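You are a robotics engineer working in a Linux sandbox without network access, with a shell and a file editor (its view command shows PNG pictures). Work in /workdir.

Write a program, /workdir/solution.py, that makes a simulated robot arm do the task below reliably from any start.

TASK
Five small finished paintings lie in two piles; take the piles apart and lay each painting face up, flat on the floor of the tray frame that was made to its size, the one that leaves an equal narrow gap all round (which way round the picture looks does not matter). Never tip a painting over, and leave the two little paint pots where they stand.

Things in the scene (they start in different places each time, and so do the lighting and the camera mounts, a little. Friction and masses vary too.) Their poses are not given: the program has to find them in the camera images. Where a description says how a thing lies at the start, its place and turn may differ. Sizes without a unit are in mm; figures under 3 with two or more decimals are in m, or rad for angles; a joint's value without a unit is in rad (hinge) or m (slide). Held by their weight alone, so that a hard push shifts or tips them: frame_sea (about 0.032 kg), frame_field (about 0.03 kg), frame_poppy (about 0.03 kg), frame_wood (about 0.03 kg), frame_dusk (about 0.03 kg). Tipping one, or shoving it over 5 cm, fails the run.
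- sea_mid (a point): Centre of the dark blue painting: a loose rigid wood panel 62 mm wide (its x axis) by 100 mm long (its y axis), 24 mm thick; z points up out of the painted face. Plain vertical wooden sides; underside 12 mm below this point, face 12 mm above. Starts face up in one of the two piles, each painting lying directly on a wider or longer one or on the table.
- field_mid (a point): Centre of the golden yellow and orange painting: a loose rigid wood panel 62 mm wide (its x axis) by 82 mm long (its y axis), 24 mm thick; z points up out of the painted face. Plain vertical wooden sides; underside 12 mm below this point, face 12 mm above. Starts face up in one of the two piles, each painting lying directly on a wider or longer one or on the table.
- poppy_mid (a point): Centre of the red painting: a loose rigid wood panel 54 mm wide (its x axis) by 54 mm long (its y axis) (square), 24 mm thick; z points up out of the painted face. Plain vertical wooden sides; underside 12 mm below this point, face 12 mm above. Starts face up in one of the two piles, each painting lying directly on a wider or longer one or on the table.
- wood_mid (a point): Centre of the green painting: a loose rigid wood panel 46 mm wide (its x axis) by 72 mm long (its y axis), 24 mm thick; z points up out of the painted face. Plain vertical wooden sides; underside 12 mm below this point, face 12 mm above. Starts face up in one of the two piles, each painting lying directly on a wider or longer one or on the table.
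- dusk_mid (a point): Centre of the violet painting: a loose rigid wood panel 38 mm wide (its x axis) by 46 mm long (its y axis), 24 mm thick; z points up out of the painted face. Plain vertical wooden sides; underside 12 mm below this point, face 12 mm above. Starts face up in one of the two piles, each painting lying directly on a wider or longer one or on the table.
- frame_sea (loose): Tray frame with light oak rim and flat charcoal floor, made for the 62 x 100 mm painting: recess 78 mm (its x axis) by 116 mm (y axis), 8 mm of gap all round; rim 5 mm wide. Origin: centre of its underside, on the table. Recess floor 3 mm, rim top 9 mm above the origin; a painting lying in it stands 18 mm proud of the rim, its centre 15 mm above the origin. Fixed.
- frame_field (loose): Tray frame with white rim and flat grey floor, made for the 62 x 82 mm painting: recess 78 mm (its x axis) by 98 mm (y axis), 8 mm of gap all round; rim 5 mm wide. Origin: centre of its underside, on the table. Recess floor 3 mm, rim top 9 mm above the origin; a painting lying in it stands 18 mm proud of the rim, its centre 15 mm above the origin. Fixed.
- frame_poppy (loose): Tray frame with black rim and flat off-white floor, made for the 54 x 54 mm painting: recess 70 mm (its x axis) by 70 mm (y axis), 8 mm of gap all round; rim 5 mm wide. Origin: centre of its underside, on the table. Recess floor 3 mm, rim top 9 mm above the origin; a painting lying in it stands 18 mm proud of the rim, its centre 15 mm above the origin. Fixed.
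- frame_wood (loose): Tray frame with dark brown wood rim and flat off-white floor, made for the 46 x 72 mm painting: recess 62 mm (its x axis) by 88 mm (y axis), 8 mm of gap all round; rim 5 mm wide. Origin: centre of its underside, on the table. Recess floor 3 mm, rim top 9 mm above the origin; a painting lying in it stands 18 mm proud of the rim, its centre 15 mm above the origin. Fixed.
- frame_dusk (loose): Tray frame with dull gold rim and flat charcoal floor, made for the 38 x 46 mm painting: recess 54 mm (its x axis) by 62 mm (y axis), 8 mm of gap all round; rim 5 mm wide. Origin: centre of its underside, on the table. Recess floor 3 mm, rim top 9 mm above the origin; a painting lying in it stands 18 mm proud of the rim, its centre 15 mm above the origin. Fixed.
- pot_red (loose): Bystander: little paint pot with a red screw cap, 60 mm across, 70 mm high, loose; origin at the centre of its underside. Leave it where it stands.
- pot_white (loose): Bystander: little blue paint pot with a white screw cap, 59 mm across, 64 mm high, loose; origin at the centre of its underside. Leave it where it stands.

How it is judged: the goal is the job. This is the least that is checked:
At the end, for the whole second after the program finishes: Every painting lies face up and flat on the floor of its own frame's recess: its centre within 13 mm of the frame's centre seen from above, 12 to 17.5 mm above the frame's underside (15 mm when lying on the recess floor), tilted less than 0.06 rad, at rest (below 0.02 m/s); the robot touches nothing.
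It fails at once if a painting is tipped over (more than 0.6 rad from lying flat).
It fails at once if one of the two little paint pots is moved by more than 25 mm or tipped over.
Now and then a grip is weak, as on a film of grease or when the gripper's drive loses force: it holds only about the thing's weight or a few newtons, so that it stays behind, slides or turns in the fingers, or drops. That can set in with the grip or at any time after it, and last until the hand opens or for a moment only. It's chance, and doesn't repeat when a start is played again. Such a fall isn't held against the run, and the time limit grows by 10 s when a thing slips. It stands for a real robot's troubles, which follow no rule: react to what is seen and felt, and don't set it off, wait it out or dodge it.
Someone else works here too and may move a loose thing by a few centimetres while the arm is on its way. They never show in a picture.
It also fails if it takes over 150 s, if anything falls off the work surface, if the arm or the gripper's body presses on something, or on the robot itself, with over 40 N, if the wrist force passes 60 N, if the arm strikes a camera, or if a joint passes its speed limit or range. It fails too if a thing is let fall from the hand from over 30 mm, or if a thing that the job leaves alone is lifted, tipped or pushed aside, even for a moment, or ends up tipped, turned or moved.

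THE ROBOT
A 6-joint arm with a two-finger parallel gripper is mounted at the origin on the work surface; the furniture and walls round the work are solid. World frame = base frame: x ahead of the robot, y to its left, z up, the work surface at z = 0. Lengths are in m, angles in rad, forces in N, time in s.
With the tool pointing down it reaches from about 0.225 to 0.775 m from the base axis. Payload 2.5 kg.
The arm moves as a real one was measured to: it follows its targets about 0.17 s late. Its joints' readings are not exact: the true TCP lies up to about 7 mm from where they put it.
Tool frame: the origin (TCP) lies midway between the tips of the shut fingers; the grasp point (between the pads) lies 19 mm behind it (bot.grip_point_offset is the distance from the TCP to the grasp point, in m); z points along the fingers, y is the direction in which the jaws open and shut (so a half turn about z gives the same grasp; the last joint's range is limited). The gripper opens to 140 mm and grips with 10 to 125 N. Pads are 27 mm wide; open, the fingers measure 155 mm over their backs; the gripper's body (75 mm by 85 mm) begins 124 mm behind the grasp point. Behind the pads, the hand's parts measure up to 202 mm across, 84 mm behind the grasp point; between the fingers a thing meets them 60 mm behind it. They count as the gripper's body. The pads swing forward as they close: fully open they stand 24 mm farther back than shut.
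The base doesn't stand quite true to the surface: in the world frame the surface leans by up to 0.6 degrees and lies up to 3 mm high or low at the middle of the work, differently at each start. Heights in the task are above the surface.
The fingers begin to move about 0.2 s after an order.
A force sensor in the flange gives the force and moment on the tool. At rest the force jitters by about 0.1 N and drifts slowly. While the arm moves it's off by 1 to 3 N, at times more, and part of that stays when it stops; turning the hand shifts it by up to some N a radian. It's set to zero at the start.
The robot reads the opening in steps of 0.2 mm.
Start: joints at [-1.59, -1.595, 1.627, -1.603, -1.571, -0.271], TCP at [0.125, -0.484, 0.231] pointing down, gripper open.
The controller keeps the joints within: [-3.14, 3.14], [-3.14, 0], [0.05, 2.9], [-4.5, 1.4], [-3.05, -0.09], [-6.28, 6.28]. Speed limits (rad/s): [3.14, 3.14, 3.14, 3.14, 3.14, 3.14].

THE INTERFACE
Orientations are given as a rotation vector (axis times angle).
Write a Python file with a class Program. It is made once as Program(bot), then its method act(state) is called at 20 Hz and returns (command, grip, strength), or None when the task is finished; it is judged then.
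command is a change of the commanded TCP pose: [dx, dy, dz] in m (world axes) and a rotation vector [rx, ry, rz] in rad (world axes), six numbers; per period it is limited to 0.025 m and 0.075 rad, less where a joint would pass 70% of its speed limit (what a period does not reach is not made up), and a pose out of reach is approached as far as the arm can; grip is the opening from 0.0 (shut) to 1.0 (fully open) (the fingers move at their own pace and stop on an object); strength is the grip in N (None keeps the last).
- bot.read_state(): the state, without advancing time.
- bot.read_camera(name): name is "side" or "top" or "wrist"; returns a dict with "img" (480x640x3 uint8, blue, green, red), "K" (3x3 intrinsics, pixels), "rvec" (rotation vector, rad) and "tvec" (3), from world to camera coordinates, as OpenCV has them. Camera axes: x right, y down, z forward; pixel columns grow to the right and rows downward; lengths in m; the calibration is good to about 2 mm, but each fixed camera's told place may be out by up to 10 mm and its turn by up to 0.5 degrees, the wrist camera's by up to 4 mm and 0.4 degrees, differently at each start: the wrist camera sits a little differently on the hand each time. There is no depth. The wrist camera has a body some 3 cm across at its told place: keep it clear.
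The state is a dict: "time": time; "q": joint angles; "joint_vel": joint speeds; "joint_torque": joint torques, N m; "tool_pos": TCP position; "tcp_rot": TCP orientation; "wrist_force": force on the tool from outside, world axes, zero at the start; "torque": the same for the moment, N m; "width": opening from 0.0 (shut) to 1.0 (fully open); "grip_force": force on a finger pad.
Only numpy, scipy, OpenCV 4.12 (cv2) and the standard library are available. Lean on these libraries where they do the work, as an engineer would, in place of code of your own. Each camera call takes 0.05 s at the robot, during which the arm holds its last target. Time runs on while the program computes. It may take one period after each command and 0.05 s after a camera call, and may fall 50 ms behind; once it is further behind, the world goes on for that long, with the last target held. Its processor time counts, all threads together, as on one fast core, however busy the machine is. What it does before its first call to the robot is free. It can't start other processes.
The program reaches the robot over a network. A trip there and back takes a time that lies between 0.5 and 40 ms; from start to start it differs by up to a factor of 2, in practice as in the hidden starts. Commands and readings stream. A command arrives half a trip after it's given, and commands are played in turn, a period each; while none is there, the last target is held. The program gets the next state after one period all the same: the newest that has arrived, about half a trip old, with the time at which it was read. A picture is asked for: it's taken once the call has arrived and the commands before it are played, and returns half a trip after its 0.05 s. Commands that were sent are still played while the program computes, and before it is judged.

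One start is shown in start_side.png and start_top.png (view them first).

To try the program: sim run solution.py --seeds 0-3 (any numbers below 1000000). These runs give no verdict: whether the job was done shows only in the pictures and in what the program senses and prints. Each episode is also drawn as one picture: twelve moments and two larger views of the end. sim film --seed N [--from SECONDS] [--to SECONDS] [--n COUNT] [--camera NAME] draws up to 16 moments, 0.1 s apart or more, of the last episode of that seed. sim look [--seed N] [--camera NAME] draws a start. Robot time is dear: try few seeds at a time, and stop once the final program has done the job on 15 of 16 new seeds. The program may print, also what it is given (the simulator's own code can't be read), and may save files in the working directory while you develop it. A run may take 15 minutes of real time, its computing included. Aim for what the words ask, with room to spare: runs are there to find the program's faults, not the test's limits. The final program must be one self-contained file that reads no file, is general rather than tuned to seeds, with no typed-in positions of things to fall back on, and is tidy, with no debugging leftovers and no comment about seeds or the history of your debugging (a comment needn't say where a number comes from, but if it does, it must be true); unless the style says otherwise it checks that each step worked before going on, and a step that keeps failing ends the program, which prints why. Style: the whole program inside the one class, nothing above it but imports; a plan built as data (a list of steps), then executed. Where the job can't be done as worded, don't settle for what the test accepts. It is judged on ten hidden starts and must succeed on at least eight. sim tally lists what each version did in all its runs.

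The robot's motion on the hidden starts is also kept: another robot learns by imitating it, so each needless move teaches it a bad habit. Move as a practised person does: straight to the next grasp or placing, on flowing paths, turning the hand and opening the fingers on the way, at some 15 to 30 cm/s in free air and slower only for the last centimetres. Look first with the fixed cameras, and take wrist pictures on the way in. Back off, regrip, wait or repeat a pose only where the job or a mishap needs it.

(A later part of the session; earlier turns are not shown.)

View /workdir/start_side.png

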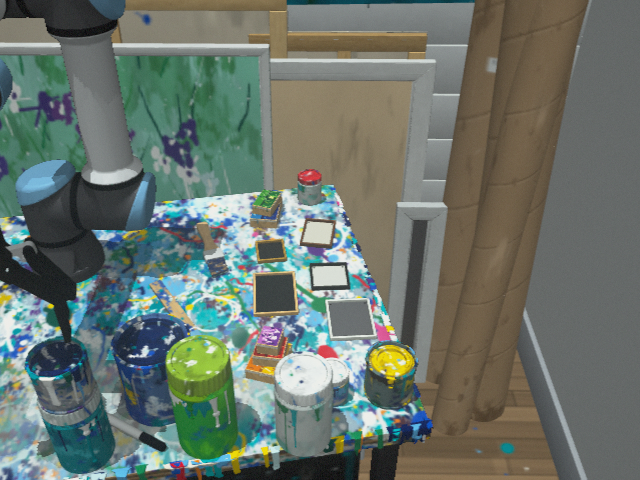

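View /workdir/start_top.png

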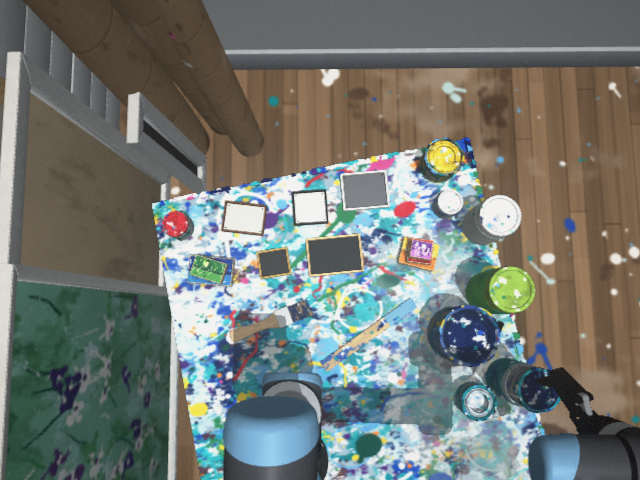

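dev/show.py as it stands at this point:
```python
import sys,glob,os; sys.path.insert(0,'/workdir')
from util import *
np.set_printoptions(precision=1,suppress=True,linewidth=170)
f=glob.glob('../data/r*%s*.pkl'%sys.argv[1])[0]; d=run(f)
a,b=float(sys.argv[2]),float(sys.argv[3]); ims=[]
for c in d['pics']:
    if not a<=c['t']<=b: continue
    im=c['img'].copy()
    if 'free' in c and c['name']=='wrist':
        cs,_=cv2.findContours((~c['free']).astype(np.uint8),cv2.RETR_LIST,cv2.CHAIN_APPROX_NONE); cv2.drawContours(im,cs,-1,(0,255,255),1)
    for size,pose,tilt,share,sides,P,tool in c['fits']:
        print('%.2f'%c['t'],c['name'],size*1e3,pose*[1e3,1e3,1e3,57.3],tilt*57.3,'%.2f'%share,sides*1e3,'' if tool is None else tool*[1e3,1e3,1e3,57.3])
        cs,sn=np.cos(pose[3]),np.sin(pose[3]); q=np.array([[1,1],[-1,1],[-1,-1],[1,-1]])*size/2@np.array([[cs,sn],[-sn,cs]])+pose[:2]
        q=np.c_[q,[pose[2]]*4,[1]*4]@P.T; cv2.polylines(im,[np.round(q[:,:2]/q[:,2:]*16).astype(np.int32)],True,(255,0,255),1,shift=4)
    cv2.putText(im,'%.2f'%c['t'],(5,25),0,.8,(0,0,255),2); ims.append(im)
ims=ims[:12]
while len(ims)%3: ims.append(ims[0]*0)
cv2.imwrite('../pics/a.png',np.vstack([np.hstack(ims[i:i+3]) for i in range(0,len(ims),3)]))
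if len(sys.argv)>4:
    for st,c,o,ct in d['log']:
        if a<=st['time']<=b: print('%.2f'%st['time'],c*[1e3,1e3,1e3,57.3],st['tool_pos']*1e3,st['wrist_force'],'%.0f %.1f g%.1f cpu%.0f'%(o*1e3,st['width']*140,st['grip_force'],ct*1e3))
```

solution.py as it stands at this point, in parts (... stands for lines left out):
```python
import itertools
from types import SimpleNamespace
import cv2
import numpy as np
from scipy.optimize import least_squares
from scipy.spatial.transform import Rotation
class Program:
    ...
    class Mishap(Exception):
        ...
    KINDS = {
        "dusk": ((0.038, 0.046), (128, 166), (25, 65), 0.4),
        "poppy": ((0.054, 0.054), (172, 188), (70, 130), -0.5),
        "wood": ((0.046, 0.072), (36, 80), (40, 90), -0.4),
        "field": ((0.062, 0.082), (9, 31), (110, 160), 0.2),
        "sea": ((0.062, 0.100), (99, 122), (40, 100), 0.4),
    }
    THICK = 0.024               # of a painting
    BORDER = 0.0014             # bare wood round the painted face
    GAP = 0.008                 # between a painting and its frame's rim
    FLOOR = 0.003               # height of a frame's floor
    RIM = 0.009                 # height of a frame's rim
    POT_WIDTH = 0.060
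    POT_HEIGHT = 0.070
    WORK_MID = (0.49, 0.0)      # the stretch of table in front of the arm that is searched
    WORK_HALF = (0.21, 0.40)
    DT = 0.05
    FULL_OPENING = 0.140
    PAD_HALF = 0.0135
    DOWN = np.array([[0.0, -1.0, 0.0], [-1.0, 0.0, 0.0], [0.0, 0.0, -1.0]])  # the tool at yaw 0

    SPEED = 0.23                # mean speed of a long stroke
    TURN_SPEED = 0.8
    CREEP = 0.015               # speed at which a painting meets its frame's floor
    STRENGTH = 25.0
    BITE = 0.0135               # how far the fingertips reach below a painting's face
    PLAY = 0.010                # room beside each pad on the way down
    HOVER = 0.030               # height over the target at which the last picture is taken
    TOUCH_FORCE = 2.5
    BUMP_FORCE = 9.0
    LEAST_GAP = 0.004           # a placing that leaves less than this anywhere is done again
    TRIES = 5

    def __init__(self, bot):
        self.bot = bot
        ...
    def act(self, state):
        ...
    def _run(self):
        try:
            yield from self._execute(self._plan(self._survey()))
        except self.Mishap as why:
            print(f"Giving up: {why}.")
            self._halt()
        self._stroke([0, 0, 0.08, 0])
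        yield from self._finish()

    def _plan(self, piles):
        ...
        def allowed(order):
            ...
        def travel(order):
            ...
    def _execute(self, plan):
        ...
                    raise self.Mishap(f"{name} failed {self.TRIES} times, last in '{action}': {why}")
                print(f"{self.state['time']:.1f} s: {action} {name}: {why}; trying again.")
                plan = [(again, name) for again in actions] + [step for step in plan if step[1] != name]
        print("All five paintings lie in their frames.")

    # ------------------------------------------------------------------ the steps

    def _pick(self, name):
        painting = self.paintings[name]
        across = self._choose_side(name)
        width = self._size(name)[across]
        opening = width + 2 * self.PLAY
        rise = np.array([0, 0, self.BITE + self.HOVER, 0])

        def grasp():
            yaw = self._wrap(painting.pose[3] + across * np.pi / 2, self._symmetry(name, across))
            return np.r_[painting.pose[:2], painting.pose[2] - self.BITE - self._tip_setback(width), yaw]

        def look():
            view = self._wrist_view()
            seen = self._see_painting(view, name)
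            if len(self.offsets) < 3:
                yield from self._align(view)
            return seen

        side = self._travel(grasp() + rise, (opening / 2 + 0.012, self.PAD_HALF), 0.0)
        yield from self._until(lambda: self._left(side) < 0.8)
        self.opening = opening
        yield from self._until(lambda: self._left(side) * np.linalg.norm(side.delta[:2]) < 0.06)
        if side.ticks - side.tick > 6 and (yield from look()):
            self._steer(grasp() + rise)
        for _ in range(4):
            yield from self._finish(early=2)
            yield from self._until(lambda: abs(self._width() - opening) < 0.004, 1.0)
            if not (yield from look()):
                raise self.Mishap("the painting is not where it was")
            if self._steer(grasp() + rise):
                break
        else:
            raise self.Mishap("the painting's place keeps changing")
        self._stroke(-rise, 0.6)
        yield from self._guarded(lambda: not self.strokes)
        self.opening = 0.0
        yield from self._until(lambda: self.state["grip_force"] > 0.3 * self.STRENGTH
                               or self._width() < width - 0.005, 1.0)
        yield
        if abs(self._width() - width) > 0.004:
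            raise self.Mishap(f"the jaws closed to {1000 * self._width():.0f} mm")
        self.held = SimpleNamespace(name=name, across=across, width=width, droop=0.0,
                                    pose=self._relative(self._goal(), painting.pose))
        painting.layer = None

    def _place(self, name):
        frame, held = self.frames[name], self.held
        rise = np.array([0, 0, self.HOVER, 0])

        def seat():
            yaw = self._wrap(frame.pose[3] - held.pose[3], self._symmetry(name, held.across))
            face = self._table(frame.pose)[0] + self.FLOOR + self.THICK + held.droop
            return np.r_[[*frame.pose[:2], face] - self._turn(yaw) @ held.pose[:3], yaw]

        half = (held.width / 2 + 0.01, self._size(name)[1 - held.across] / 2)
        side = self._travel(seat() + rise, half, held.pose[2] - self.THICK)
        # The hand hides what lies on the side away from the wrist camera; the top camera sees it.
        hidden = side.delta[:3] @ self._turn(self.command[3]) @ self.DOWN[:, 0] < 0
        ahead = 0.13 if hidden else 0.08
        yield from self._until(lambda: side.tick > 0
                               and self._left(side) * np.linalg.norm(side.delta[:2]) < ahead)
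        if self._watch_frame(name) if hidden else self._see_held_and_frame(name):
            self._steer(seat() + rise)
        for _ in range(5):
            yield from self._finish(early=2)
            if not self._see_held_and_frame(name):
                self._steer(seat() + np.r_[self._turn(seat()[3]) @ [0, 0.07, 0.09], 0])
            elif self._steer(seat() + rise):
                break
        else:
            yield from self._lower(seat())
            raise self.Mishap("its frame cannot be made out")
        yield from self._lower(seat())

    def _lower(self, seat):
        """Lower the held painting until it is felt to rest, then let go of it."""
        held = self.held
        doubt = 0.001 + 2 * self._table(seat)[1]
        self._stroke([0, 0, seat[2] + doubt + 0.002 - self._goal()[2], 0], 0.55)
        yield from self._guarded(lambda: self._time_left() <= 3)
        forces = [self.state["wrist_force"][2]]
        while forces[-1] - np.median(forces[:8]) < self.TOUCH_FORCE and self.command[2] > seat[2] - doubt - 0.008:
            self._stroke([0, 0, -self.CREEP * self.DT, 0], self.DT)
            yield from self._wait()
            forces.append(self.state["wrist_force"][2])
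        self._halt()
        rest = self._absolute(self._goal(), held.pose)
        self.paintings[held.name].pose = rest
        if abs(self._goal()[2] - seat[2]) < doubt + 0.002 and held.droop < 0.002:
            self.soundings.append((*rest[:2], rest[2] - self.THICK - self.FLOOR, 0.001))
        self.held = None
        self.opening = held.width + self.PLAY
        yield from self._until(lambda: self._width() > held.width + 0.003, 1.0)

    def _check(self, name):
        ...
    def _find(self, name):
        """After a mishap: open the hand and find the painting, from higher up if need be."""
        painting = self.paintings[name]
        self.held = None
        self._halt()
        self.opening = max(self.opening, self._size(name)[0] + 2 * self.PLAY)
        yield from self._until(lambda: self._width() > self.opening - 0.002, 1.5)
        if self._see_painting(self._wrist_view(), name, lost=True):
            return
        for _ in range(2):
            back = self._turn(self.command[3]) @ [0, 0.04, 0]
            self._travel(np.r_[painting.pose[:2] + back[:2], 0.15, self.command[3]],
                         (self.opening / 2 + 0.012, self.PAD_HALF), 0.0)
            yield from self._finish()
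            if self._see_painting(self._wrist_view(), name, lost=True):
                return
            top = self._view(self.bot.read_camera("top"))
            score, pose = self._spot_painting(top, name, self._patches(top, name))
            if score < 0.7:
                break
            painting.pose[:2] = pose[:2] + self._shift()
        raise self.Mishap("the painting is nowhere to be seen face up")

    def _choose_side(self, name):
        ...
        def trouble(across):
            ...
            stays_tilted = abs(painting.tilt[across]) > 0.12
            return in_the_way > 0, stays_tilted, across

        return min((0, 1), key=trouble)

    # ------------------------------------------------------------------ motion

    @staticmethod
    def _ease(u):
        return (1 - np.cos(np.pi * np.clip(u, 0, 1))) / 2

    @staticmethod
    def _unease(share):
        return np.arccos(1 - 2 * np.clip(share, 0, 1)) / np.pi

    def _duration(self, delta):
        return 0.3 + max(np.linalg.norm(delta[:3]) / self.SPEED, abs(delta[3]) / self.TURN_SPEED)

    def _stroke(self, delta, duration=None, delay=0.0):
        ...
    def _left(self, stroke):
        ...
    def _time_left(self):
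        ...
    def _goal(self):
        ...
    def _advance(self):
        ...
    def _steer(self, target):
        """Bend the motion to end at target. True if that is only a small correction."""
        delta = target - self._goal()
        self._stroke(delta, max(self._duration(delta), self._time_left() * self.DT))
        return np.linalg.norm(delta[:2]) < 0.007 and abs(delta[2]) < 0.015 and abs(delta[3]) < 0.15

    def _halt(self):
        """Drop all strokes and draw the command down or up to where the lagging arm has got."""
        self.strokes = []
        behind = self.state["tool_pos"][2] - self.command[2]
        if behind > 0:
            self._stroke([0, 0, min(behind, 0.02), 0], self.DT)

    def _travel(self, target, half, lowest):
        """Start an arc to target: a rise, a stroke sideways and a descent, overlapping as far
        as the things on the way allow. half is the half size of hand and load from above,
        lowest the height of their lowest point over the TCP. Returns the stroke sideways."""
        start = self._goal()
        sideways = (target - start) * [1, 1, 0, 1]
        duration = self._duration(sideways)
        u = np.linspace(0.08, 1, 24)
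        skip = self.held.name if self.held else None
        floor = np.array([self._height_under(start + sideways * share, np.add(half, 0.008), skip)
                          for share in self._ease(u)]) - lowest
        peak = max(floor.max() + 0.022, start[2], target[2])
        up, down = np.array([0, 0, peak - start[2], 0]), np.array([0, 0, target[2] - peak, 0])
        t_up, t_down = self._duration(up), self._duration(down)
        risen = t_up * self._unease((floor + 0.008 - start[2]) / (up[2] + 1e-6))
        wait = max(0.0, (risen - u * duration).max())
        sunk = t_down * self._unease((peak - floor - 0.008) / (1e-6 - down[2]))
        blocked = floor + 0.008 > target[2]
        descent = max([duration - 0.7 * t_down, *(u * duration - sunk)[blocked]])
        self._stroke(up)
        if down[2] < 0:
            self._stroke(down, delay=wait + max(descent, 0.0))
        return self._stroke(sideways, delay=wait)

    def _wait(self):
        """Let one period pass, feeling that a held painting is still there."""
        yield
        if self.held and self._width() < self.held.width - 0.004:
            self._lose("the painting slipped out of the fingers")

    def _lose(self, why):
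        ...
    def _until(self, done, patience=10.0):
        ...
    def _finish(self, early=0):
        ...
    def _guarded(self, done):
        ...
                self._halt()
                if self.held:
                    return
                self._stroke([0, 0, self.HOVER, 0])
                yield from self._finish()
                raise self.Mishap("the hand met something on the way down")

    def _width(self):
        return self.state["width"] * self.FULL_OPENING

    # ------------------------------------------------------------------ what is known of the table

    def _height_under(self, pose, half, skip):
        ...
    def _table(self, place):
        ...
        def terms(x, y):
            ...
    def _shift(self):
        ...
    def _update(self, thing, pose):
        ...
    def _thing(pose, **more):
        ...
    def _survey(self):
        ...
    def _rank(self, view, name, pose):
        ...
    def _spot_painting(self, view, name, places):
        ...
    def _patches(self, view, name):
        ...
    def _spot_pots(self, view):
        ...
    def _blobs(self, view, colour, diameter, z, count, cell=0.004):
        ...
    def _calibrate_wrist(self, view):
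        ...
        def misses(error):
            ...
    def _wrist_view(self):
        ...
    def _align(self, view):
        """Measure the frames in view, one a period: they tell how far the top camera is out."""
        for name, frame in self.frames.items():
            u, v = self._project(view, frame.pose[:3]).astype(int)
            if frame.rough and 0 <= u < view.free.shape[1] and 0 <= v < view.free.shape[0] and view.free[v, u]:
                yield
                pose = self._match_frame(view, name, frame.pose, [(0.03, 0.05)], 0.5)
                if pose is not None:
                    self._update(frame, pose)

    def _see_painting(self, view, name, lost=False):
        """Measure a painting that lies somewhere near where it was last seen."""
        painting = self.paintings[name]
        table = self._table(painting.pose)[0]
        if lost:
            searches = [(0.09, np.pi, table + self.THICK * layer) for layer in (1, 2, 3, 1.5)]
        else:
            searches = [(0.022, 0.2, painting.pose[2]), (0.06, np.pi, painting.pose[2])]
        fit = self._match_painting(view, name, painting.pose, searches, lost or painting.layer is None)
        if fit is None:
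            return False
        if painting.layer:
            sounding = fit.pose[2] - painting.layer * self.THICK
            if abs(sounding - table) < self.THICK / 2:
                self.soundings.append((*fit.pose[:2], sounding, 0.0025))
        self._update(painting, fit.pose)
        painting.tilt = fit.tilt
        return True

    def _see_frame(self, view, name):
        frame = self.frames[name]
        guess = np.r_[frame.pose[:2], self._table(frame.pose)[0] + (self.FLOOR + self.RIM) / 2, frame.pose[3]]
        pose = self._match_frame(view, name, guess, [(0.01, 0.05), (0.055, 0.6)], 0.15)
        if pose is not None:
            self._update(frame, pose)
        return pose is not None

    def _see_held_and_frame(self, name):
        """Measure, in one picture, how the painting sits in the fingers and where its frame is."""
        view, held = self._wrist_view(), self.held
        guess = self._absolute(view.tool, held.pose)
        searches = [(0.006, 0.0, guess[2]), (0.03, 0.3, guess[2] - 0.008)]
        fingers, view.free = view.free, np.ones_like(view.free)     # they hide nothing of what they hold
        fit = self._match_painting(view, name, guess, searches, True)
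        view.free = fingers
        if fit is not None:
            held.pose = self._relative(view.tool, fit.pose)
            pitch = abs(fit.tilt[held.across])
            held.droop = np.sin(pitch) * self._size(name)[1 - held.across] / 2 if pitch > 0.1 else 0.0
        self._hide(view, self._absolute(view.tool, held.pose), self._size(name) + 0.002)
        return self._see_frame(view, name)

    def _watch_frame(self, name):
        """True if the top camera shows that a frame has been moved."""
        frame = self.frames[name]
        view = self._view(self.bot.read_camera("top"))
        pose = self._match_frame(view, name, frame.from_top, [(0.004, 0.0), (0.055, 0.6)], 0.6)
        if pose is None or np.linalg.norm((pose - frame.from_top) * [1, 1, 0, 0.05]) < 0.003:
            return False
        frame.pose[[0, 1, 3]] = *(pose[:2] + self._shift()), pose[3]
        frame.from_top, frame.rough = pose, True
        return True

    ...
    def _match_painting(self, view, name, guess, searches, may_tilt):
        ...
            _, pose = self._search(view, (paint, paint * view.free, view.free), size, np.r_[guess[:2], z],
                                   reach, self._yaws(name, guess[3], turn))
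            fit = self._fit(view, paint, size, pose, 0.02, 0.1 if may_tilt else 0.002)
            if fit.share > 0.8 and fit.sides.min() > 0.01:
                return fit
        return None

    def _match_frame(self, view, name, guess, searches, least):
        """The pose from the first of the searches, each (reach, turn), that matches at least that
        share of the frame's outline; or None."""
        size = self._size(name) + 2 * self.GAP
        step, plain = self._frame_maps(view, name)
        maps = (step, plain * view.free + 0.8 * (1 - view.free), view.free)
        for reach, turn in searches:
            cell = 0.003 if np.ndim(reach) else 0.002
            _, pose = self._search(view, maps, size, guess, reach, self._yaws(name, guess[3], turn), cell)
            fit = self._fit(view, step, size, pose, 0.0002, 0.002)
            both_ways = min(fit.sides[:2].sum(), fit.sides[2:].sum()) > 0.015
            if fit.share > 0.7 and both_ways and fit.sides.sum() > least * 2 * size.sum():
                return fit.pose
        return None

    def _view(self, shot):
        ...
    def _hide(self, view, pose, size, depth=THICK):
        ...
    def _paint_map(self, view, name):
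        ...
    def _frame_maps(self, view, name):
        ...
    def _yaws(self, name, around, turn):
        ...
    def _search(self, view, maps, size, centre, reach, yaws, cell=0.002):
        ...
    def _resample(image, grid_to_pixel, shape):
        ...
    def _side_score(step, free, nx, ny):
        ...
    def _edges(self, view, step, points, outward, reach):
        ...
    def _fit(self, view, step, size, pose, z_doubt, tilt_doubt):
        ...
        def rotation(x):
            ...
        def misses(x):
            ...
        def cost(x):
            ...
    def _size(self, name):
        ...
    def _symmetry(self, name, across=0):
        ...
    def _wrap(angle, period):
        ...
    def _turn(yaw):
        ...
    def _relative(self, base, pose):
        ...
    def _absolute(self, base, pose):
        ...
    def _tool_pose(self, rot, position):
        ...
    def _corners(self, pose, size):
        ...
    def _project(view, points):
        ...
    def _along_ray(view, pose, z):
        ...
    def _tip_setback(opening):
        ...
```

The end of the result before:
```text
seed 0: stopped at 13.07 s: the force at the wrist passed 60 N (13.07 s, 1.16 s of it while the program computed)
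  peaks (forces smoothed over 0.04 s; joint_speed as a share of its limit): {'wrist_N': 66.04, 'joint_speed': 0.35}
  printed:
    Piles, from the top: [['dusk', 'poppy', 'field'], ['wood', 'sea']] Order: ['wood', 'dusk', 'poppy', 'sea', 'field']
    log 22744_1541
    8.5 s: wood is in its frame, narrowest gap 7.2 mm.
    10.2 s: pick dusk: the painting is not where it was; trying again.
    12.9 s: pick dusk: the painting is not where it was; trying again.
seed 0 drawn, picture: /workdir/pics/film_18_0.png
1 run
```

```bash
cd /workdir/dev; python3 show.py 22744 4 14 ; python3 show.py 22744 7.4 8.7 1 | grep cpu;  python3 show.py 22744 12.3 14 1 | grep cpu; python3 show.py 22744 4 14 >/dev/null
```

View /workdir/pics/a.png

```text
5.10 top [62. 88.] [550.7 -54.2   6.    8.4] [0. 0.] 1.00 [82.5 82.5 57.5 57.5] 
5.83 wrist [43.2 69.2] [542.1 -67.6  67.7   8.9] [ 0.4 -1.5] 0.99 [65.  65.  35.  37.5] [542.3 -67.3  51.8   8.9]
5.83 wrist [62. 88.] [549.4 -52.8   7.    9.4] [ 0. -0.] 1.00 [27.5  0.   0.  10. ] [542.3 -67.3  51.8   8.9]
5.83 wrist [62. 88.] [495.  -39.3   7.  -22.3] [ 0. -0.] 0.55 [ 2.5  0.   0.  42.5] [542.3 -67.3  51.8   8.9]
6.50 wrist [43.2 69.2] [542.2  -5.2  99.9   8.5] [ 0.4 -1.4] 0.99 [65.  65.  35.  37.5] [542.4  -4.9  84.    8.5]
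6.50 wrist [62. 88.] [549.9 -53.7   7.2   9.1] [-0.  0.] 1.00 [65.  65.   0.  57.5] [542.4  -4.9  84.    8.5]
7.17 wrist [43.2 69.2] [546.7 -32.4  75.9   8.9] [ 0.4 -0.6] 1.00 [65.  65.  37.5 37.5] [546.9 -32.2  60.2   9. ]
7.17 wrist [62. 88.] [549.6 -53.4   7.1   9.2] [-0.  0.] 1.00 [37.5 32.5  0.  57.5] [546.9 -32.2  60.2   9. ]
8.51 wrist [43.2 69.2] [549.8 -53.5  31.    9.1] [ 0.3 -0.8] 1.00 [65.  65.  37.5 37.5] [549.8 -53.2  15.    9.2]
8.51 wrist [62. 88.] [549.  -53.3   9.5   9.2] [-0.  0.] 0.98 [27.5 27.5  2.5 57.5] [549.8 -53.2  15.    9.2]
9.73 wrist [35.2 43.2] [411.6 187.1  72.  -35.5] [0. 0.] 0.00 [0. 0. 0. 0.] [484.5 101.1 101.  -11.6]
9.73 wrist [35.2 43.2] [ 413.5  272.8   72.  -114. ] [0. 0.] 0.00 [0. 0. 0. 0.] [484.5 101.1 101.  -11.6]
10.21 wrist [35.2 43.2] [441.6 191.3  78.  -21. ] [ 0. -0.] 1.00 [37.5  0.  30.  27.5] [453.1 173.  101.  -21.3]
10.21 wrist [35.2 43.2] [441.6 191.3  78.  -21. ] [ 0. -0.] 1.00 [37.5  0.  30.  27.5] [453.1 173.  101.  -21.3]
10.21 wrist [35.2 43.2] [ 442.1  200.1   32.3 -112.9] [11.9  9.6] 0.87 [37.5 20.  30.  30. ] [449.5 181.4 101.  -22.4]
11.26 wrist [35.2 43.2] [ 446.4  217.9   21.1 -110.4] [0. 0.] 0.74 [ 2.5 37.5 30.  30. ] [445.2 191.2 101.  -11.3]
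11.26 wrist [35.2 43.2] [ 446.4  217.9   21.1 -110.4] [0. 0.] 0.74 [ 2.5 37.5 30.  30. ] [445.2 191.2 101.  -11.3]
7.41 [549.8 -53.3  35.8   9.2] [549.3 -48.8  45.7] [ 0.2 -0.1 -0.4] 0 44.8 g26.0 cpu0
7.46 [549.8 -53.2  32.9   9.2] [549.6 -50.6  43.6] [ 0.3  0.  -0.4] 0 44.8 g26.0 cpu0
7.51 [549.8 -53.2  29.8   9.2] [549.8 -51.8  41.6] [ 0.3  0.3 -0.6] 0 44.8 g26.0 cpu0
7.56 [549.8 -53.2  26.8   9.2] [549.8 -52.5  39.4] [ 0.7  0.1 -0.3] 0 44.8 g26.0 cpu0
7.61 [549.8 -53.2  24.1   9.2] [549.8 -52.8  36.9] [ 0.4  0.1 -0.6] 0 44.8 g26.0 cpu0
7.66 [549.8 -53.2  21.3   9.2] [549.8 -53.   34.2] [ 0.4  0.1 -0.4] 0 44.8 g26.0 cpu0
7.71 [549.8 -53.2  19.3   9.2] [549.8 -53.1  31.4] [ 0.3  0.3 -0.5] 0 44.8 g26.0 cpu0
7.76 [549.8 -53.2  18.1   9.2] [549.8 -53.2  28.6] [ 0.5  0.3 -0.3] 0 44.8 g26.0 cpu0
7.81 [549.8 -53.2  17.3   9.2] [549.7 -53.2  25.8] [ 0.7 -0.  -0.8] 0 44.8 g26.0 cpu0
7.86 [549.8 -53.2  16.6   9.2] [549.7 -53.2  23.3] [ 0.7 -0.2 -0.3] 0 44.8 g26.0 cpu0
7.91 [549.8 -53.2  15.8   9.2] [549.7 -53.2  21.2] [ 0.4  0.3 -0.6] 0 44.8 g26.0 cpu0
7.96 [549.8 -53.2  15.1   9.2] [549.7 -53.2  19.6] [ 0.2 -0.1 -0.7] 0 44.8 g26.0 cpu0
8.01 [549.8 -53.2  14.3   9.2] [549.7 -53.2  18.3] [ 0.3 -0.2 -0.4] 0 44.8 g26.0 cpu0
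8.06 [549.8 -53.2  13.6   9.2] [549.7 -53.2  17.3] [ 0.7  0.1 -0.7] 0 44.8 g26.0 cpu0
8.11 [549.8 -53.2  12.8   9.2] [549.7 -53.2  16.4] [ 0.8  0.  -0.5] 0 44.8 g26.0 cpu0
8.16 [549.8 -53.2  12.1   9.2] [549.7 -53.2  15.6] [ 0.4 -0.1 -0.4] 0 44.8 g26.0 cpu0
8.21 [549.8 -53.2  15.2   9.2] [550.  -53.3  15.2] [-3.3  0.8 15.5] 56 44.8 g27.4 cpu0
8.26 [549.8 -53.2  15.2   9.2] [550.5 -53.4  15. ] [-5.2  1.3 25. ] 56 44.8 g28.2 cpu0
8.31 [549.8 -53.2  15.2   9.2] [550.7 -53.5  15. ] [-6.2  1.4 26.3] 56 44.8 g28.3 cpu0
8.36 [549.8 -53.2  15.2   9.2] [550.6 -53.5  15.1] [-0.4 -0.5 11.1] 56 44.8 g27.0 cpu0
8.41 [549.8 -53.2  15.2   9.2] [550.6 -53.4  15.2] [ 1.2 -0.5  5.6] 56 44.8 g26.5 cpu0
8.46 [549.8 -53.2  15.2   9.2] [550.2 -53.3  15.2] [0.5 0.1 0.1] 56 48.7 g0.0 cpu0
8.51 [549.8 -53.2  15.2   9.2] [549.9 -53.3  15. ] [ 0.5  0.2 -0.2] 56 55.7 g0.0 cpu125
8.63 [549.8 -53.2  16.4   9.2] [549.8 -53.2  15.1] [ 0.6 -0.1 -0.3] 56 55.9 g0.0 cpu13
8.68 [549.8 -53.2  20.1   9.2] [549.8 -53.2  15.1] [ 0.4 -0.  -0.1] 56 55.9 g0.0 cpu0
Traceback (most recent call last):
  File "/workdir/dev/show.py", line 18, in <module>
    cv2.imwrite('../pics/a.png',np.vstack([np.hstack(ims[i:i+3]) for i in range(0,len(ims),3)]))
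                                ~~~~~~~~~^^^^^^^^^^^^^^^^^^^^^^^^^^^^^^^^^^^^^^^^^^^^^^^^^^^^^^
ValueError: need at least one array to concatenate
```

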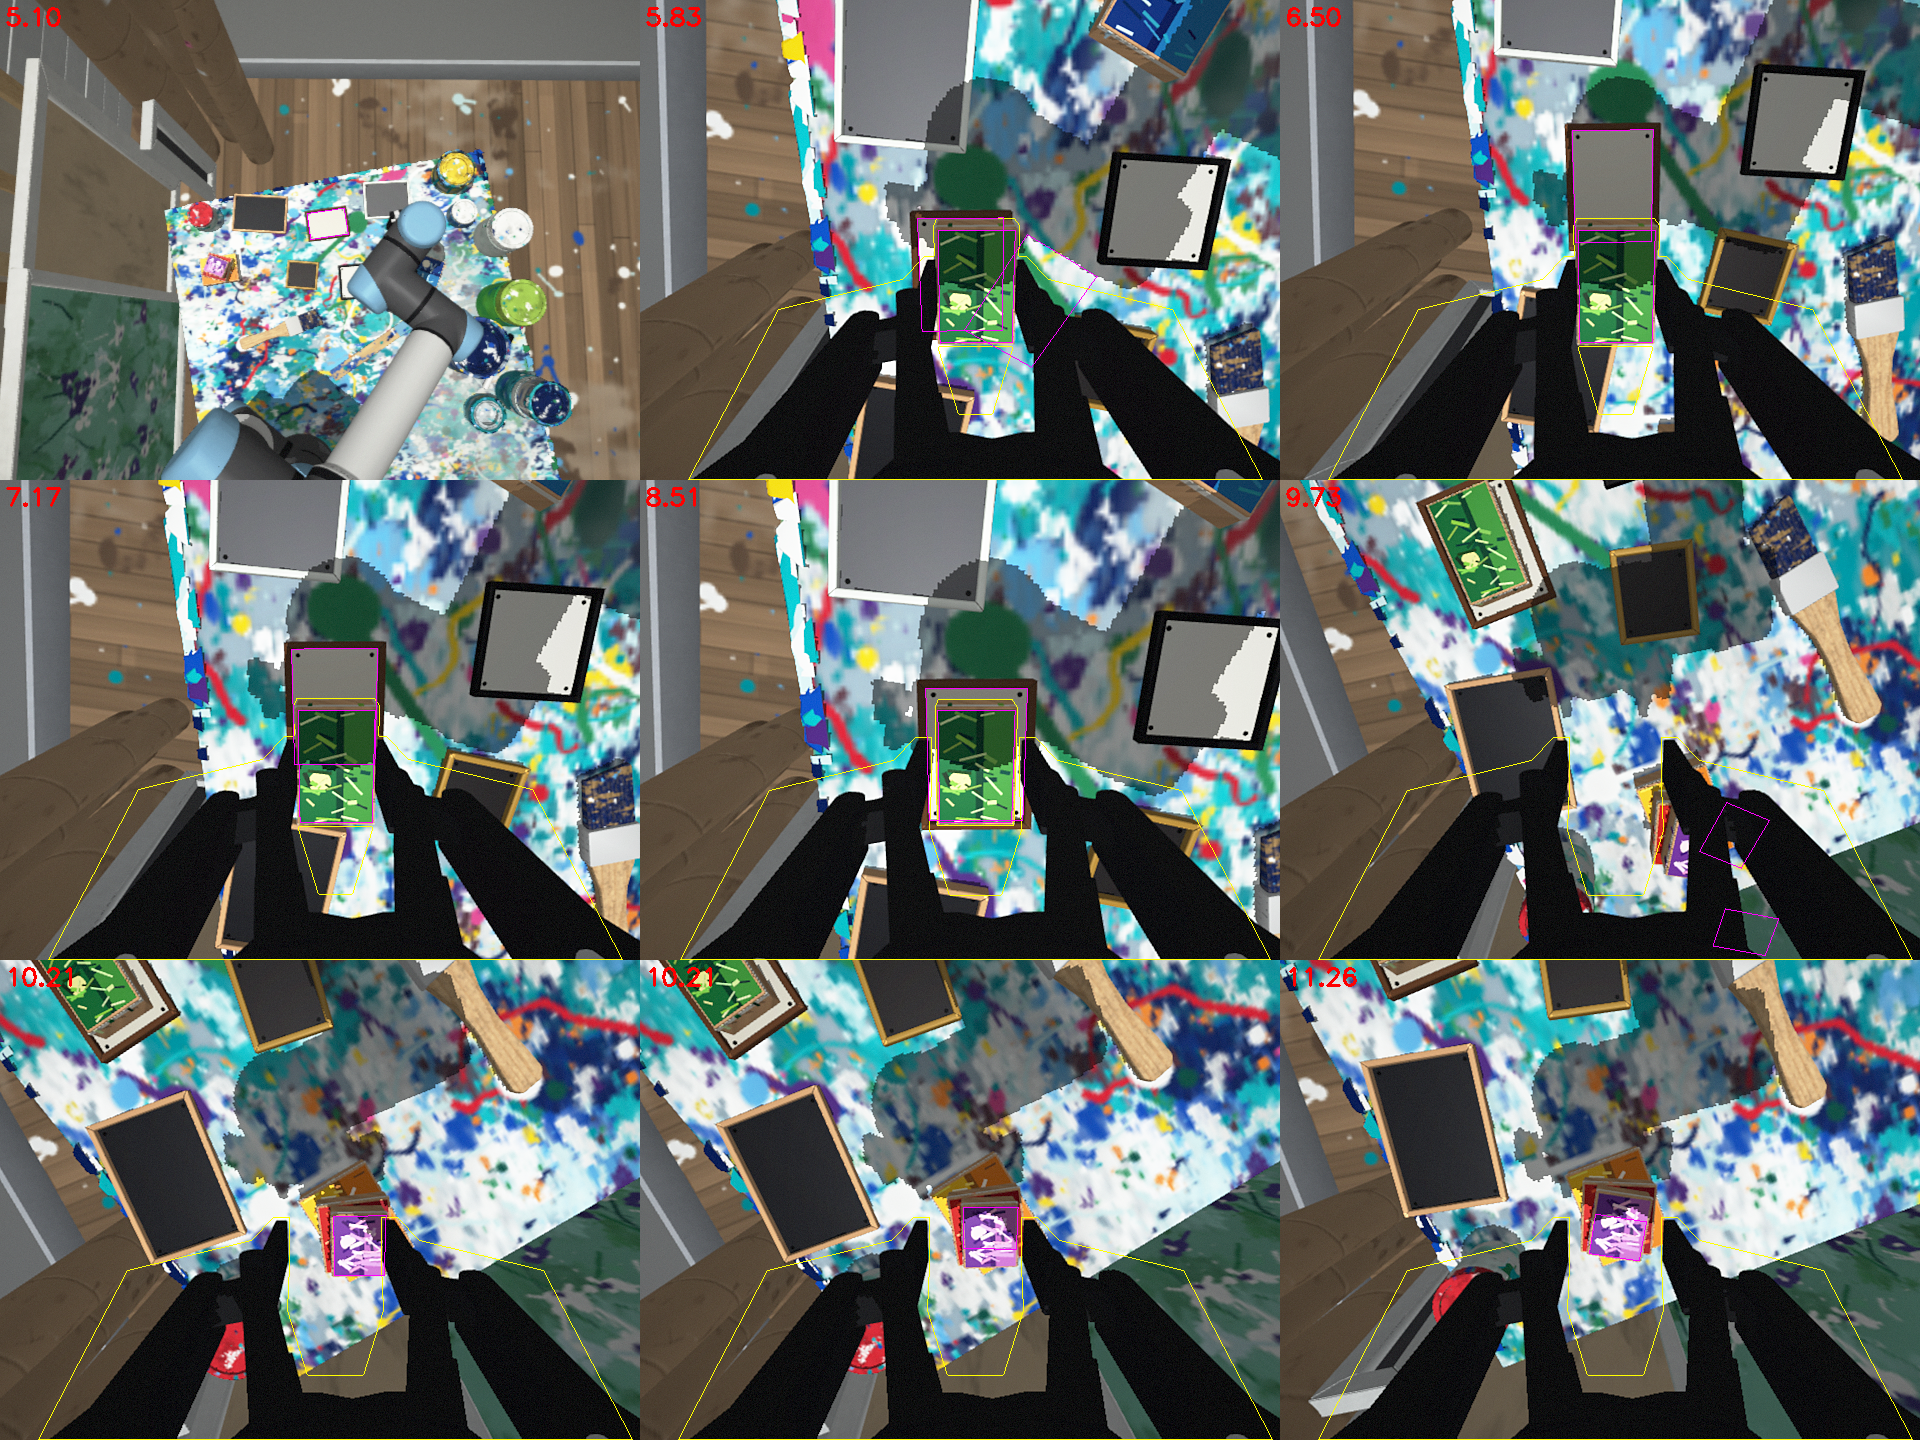

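```bash
cd /workdir; python3 - <<'E'
s=open('solution.py').read()
def rep(a,b):
    global s
    assert s.count(a)==1,(s.count(a),a); s=s.replace(a,b)
def block(a,b,new):
    global s
    i=s.index(a); j=s.index(b,i); s=s[:i]+new+s[j:]
rep("CREEP = 0.015 ","CREEP = 0.012 ")
rep("STRENGTH = 25.0","STRENGTH = 16.0")
rep("    HOVER = 0.030               # height over the target at which the last picture is taken\n",
"""    PICK_HOVER = 0.028          # fingertips over a painting when the last picture is taken
    PLACE_HOVER = 0.018         # a painting over its frame's floor when the last picture is taken
""")
block("    def _pick(","    def _lower(",'''    def _pick(self, name):
        painting = self.paintings[name]
        across = self._choose_side(name)
        width = self._size(name)[across]
        opening = width + 2 * self.PLAY
        rise = self.BITE + self.PICK_HOVER + (0.0 if painting.layer else self.THICK)

        def hover():
            yaw = self._wrap(painting.pose[3] + across * np.pi / 2, self._symmetry(name, across))
            return np.r_[painting.pose[:2], painting.pose[2] - self.BITE - self._tip_setback(width) + rise, yaw]

        way = self._travel(hover(), (opening / 2 + 0.012, self.PAD_HALF), 0.0)
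        yield from self._until(lambda: self._left(way) < 0.8)
        self.opening = opening
        camera = yield from self._approach(way)
        if camera == "top":
            self._watch_painting(name)
        elif camera == "wrist":
            view = self._wrist_view()
            self._see_painting(view, name)
            yield from self._align(view)
        self._steer(hover())
        for _ in range(4):
            yield from self._arrive()
            yield from self._until(lambda: abs(self._width() - opening) < 0.004, 1.0)
            if not self._see_painting(self._wrist_view(), name):
                raise self.Mishap("the painting is not where it was")
            if self._steer(hover()):
                break
        else:
            raise self.Mishap("the painting's place keeps changing")
        self._stroke([0, 0, -rise, 0], 0.25 + rise / 0.13)
        if (yield from self._bumps(lambda: not self.strokes)):
            self._stroke([0, 0, self.PICK_HOVER, 0])
            yield from self._until(lambda: not self.strokes)
            raise self.Mishap("the hand met something on the way down")
        self.opening = 0.0
        yield from self._until(lambda: self.state["grip_force"] > 0.3 * self.STRENGTH
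                               or self._width() < width - 0.005, 0.7)
        if abs(self._width() - width) > 0.004:
            raise self.Mishap(f"the jaws closed to {1000 * self._width():.0f} mm")
        self.held = SimpleNamespace(name=name, across=across, width=width, droop=0.0,
                                    pose=self._relative(self._goal(), painting.pose))
        painting.layer = None

    def _place(self, name):
        frame, held = self.frames[name], self.held

        def seat(above=0.0, beyond=0.0):
            yaw = self._wrap(frame.pose[3] - held.pose[3], self._symmetry(name, held.across))
            face = self._table(frame.pose)[0] + self.FLOOR + self.THICK + held.droop
            return np.r_[[*frame.pose[:2], face] + self._turn(yaw) @ ([0, beyond, above] - held.pose[:3]), yaw]

        half = (held.width / 2 + 0.01, self._size(name)[1 - held.across] / 2)
        way = self._travel(seat(self.PLACE_HOVER), half, held.pose[2] - self.THICK)
        camera = yield from self._approach(way)
        if camera == "top":
            self._watch_frame(name)
        elif camera == "wrist":
            self._see_held_and_frame(name)
        self._steer(seat(self.PLACE_HOVER))
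        for attempt in range(6):
            yield from self._arrive()
            if self._see_held_and_frame(name):
                if self._steer(seat(self.PLACE_HOVER)):
                    yield from self._lower(seat())
                    return
            elif attempt % 2:       # twice hidden behind the painting: move it out of the line of sight
                self._stroke([0, 0, 0.04, 0])
                self._stroke(seat(self.PLACE_HOVER + 0.04, 0.05) - self._goal(), delay=0.2)
        yield from self._until(lambda: not self.strokes)
        self._stroke(seat(self.PLACE_HOVER) - self._goal())
        yield from self._until(lambda: not self.strokes)
        yield from self._lower(seat())
        raise self.Mishap("its frame cannot be made out")

''')
rep('''        self._stroke([0, 0, seat[2] + doubt + 0.002 - self._goal()[2], 0], 0.55)
        yield from self._guarded(lambda: self._time_left() <= 3)
        forces = [self.state["wrist_force"][2]]
        while forces[-1] - np.median(forces[:8]) < self.TOUCH_FORCE and self.command[2] > seat[2] - doubt - 0.008:
            self._stroke([0, 0, -self.CREEP * self.DT, 0], self.DT)
            yield from self._wait()
            forces.append(self.state["wrist_force"][2])
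        self._halt()
''','''        self._stroke([0, 0, seat[2] + doubt + 0.002 - self._goal()[2], 0], 0.35)
        forces = [self.state["wrist_force"][2]]
        while forces[-1] - np.median(forces) < self.TOUCH_FORCE and self.command[2] > seat[2] - doubt - 0.008:
            if len(forces) > 3:
                self._stroke([0, 0, -self.CREEP * self.DT, 0], self.DT)
            yield from self._wait()
            forces.append(self.state["wrist_force"][2])
        self._halt()
''')
rep('''self._stroke([0, 0, min(behind, 0.02), 0], self.DT)''','''self._stroke([0, 0, min(behind, 0.02) + 0.0003, 0], self.DT)''')
rep('''        self._stroke([0, 0, 0.08, 0])
        yield from self._finish()''','''        self._stroke([0, 0, 0.08, 0])
        yield from self._until(lambda: not self.strokes)''')
rep('''                         (self.opening / 2 + 0.012, self.PAD_HALF), 0.0)
            yield from self._finish()''','''                         (self.opening / 2 + 0.012, self.PAD_HALF), 0.0)
            yield from self._arrive()''')
rep('''        self._stroke(delta, max(self._duration(delta), self._time_left() * self.DT))
        return np.linalg.norm(delta[:2]) < 0.007 and abs(delta[2]) < 0.015 and abs(delta[3]) < 0.15''',
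'''        small = np.linalg.norm(delta[:2]) < 0.006 and abs(delta[2]) < 0.012 and abs(delta[3]) < 0.12
        self._stroke(delta, max(0.25 if small else self._duration(delta), self._time_left() * self.DT))
        return small''')
rep("u = np.linspace(0.08, 1, 24)","u = np.linspace(0.04, 1, 25)")
rep("peak = max(floor.max() + 0.022, start[2], target[2])","peak = max(floor.max() + 0.022, start[2], target[2] + min(0.02, 0.2 * np.linalg.norm(sideways[:2])))")
rep("descent = max([duration - 0.7 * t_down,","descent = max([duration - 0.65 * t_down,")
block("    def _wait(","    def _width(",'''    def _approach(self, way):
        """Go along until it is time for a picture of the target. Returns the camera that can see
        it: the hand hides from the wrist camera what lies on its other side. None for a short way."""
        length = np.linalg.norm(way.delta[:2])
        if length < 0.05:
            return None
        toward_camera = way.delta[:3] @ self._turn(self._goal()[3]) @ self.DOWN[:, 0] > 0
        from_above = not toward_camera and self.command[2] < 0.2
        ahead = 0.11 if from_above else 0.06
        yield from self._until(lambda: way.tick > 2 and self._left(way) * length < ahead)
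        return "top" if from_above else "wrist"

    def _arrive(self):
        """Go on until the strokes are all but done and the lagging arm is nearly over their end."""
        yield from self._wait()
        yield from self._until(lambda: self._time_left() <= 1
                               and np.linalg.norm(self.state["tool_pos"][:2] - self._goal()[:2]) < 0.008)

    def _bumps(self, done):
        """Go on until done. Stops and returns True if the hand meets something."""
        free = np.array(self.state["wrist_force"])
        while not done():
            yield
            if np.linalg.norm(self.state["wrist_force"] - free) > self.BUMP_FORCE:
                self._halt()
                return True
        return False

    def _until(self, done, patience=6.0):
        for _ in range(round(patience / self.DT)):
            if done():
                return
            yield from self._wait()

    def _wait(self):
        """Let one period pass, feeling that a held painting is still there."""
        yield
        if self.held and self._width() < self.held.width - 0.004:
            here = np.r_[self.state["tool_pos"], self.command[3]]
            self.paintings[self.held.name].pose = self._absolute(here, self.held.pose)
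            raise self.Mishap("the painting slipped out of the fingers")

''')
block("    def _see_painting(","    def _see_frame(",'''    def _see_painting(self, view, name, lost=False):
        """Measure a painting near where it was last seen; a lost one may lie at any height."""
        painting = self.paintings[name]
        table = self._table(painting.pose)[0]
        if lost:
            fits = [self._match_painting(view, name, np.r_[painting.pose[:2], table + layer * self.THICK, 0.0],
                                         [(0.09, np.pi)], tilt_doubt=0.1) for layer in (1, 2, 3)]
            fit = max(filter(None, fits), key=lambda fit: fit.sides.sum(), default=None)
        else:
            fit = self._match_painting(view, name, painting.pose, [(0.022, 0.2), (0.06, np.pi)],
                                       tilt_doubt=0.002 if painting.layer else 0.1)
        if fit is None:
            return False
        if painting.layer:
            sounding = fit.pose[2] - painting.layer * self.THICK
            if abs(sounding - table) < self.THICK / 2:
                self.soundings.append((*fit.pose[:2], sounding, 0.0025))
        self._update(painting, fit.pose)
        painting.tilt = fit.tilt
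        return True

''')
rep('''        searches = [(0.006, 0.0, guess[2]), (0.03, 0.3, guess[2] - 0.008)]
''','')
rep("fit = self._match_painting(view, name, guess, searches, True)","fit = self._match_painting(view, name, guess, [(0.006, 0.0), (0.03, 0.3)], tilt_doubt=0.1)")
rep("[(0.01, 0.05), (0.055, 0.6)], 0.15)","[(0.008, 0.0), (0.055, 0.6)], 0.12)")
block("    def _watch_frame(","    def _match_frame(",'''    def _watch_painting(self, name):
        """Look from the top camera where a painting lies now that it is uncovered."""
        painting = self.paintings[name]
        guess = painting.pose - np.r_[self._shift(), 0, 0]
        fit = self._match_painting(self._view(self.bot.read_camera("top")), name, guess,
                                   [(0.012, 0.2), (0.06, np.pi)], z_doubt=0.0002)
        if fit is not None and painting.layer:
            self._update_roughly(painting, fit.pose)

    def _watch_frame(self, name):
        """Look from the top camera whether a frame has been moved."""
        frame = self.frames[name]
        pose = self._match_frame(self._view(self.bot.read_camera("top")), name, frame.from_top,
                                 [(0.004, 0.0), (0.055, 0.6)], 0.6)
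        if pose is not None and np.linalg.norm((pose - frame.from_top) * [1, 1, 0, 0.05]) > 0.003:
            self._update_roughly(frame, pose)

    # ------------------------------------------------------------------ finding rectangles in a picture

    def _match_painting(self, view, name, guess, searches, z_doubt=0.02, tilt_doubt=0.002):
        """The fit from the first of the searches, each (reach, turn), that finds at least three sides
        at about the height guessed; or None."""
        size = self._size(name) - 2 * self.BORDER
        paint = self._paint_map(view, name)
        maps = (paint, paint * view.free, view.free)
        for reach, turn in searches:
            _, pose = self._search(view, maps, size, guess, reach, self._yaws(name, guess[3], turn))
            fit = self._fit(view, paint, size, pose, z_doubt, tilt_doubt)
            if fit.share > 0.85 and np.sort(fit.sides)[1] > 0.015 and abs(fit.pose[2] - guess[2]) < 0.018:
                return fit
        return None

''')
rep("fit.sides[2:].sum()) > 0.015","fit.sides[2:].sum()) > 0.009")
rep('''    @staticmethod
    def _thing(''','''    def _update_roughly(self, thing, pose):
        """Take the top camera's word for a thing's place and turn."""
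        thing.from_top, thing.rough = pose, True
        thing.pose = np.r_[pose[:2] + self._shift(), thing.pose[2], pose[3]]

    @staticmethod
    def _thing(''')
rep('''        """Measure the frames in view, one a period: they tell how far the top camera is out."""
''','''        """Measure the frames in view, one a period: they tell how far the top camera is out."""
        if len(self.offsets) > 2:
            return
''')
open('solution.py','w').write(s)
E
python3 dev/mk.py; sed -i 's/^ims=ims\[:12\]/ims=ims[:12] or [np.zeros((4,4,3),np.uint8)]/' dev/show.py; sim run dev/logged.py --seeds 0-1
```

```text
seed 0: ran (30.53 s, 1.75 s of it while the program computed)
  peaks (forces smoothed over 0.04 s; joint_speed as a share of its limit): {'wrist_N': 30.1, 'joint_speed': 0.35}
  printed:
    Piles, from the top: [['dusk', 'poppy', 'field'], ['wood', 'sea']] Order: ['wood', 'dusk', 'poppy', 'sea', 'field']
    log 22889_1623
    6.7 s: wood is in its frame, narrowest gap 7.3 mm.
    12.1 s: check dusk: the painting is not to be seen; trying again.
    16.2 s: check dusk: the painting is not to be seen; trying again.
    20.4 s: check dusk: the painting is not to be seen; trying again.
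    25.4 s: check dusk: the painting is not to be seen; trying again.
    Giving up: dusk failed 5 times, last in 'find': the painting is nowhere to be seen face up.
seed 1: ran (31.82 s, 0.92 s of it while the program computed)
  peaks (forces smoothed over 0.04 s; joint_speed as a share of its limit): {'wrist_N': 38.14, 'joint_speed': 0.28}
  printed:
    Piles, from the top: [['dusk', 'wood', 'sea'], ['poppy', 'field']] Order: ['dusk', 'poppy', 'field', 'wood', 'sea']
    log 22904_1622
    8.0 s: dusk is in its frame, narrowest gap 7.5 mm.
    13.5 s: poppy is in its frame, narrowest gap 7.2 mm.
    18.8 s: field is in its frame, narrowest gap 7.5 mm.
    24.6 s: wood is in its frame, narrowest gap 7.5 mm.
    29.7 s: sea is in its frame, narrowest gap 7.5 mm.
    All five paintings lie in their frames.
seed 0 drawn, picture: /workdir/pics/film_20_0.png
seed 1 drawn, picture: /workdir/pics/film_20_1.png
2 run
```

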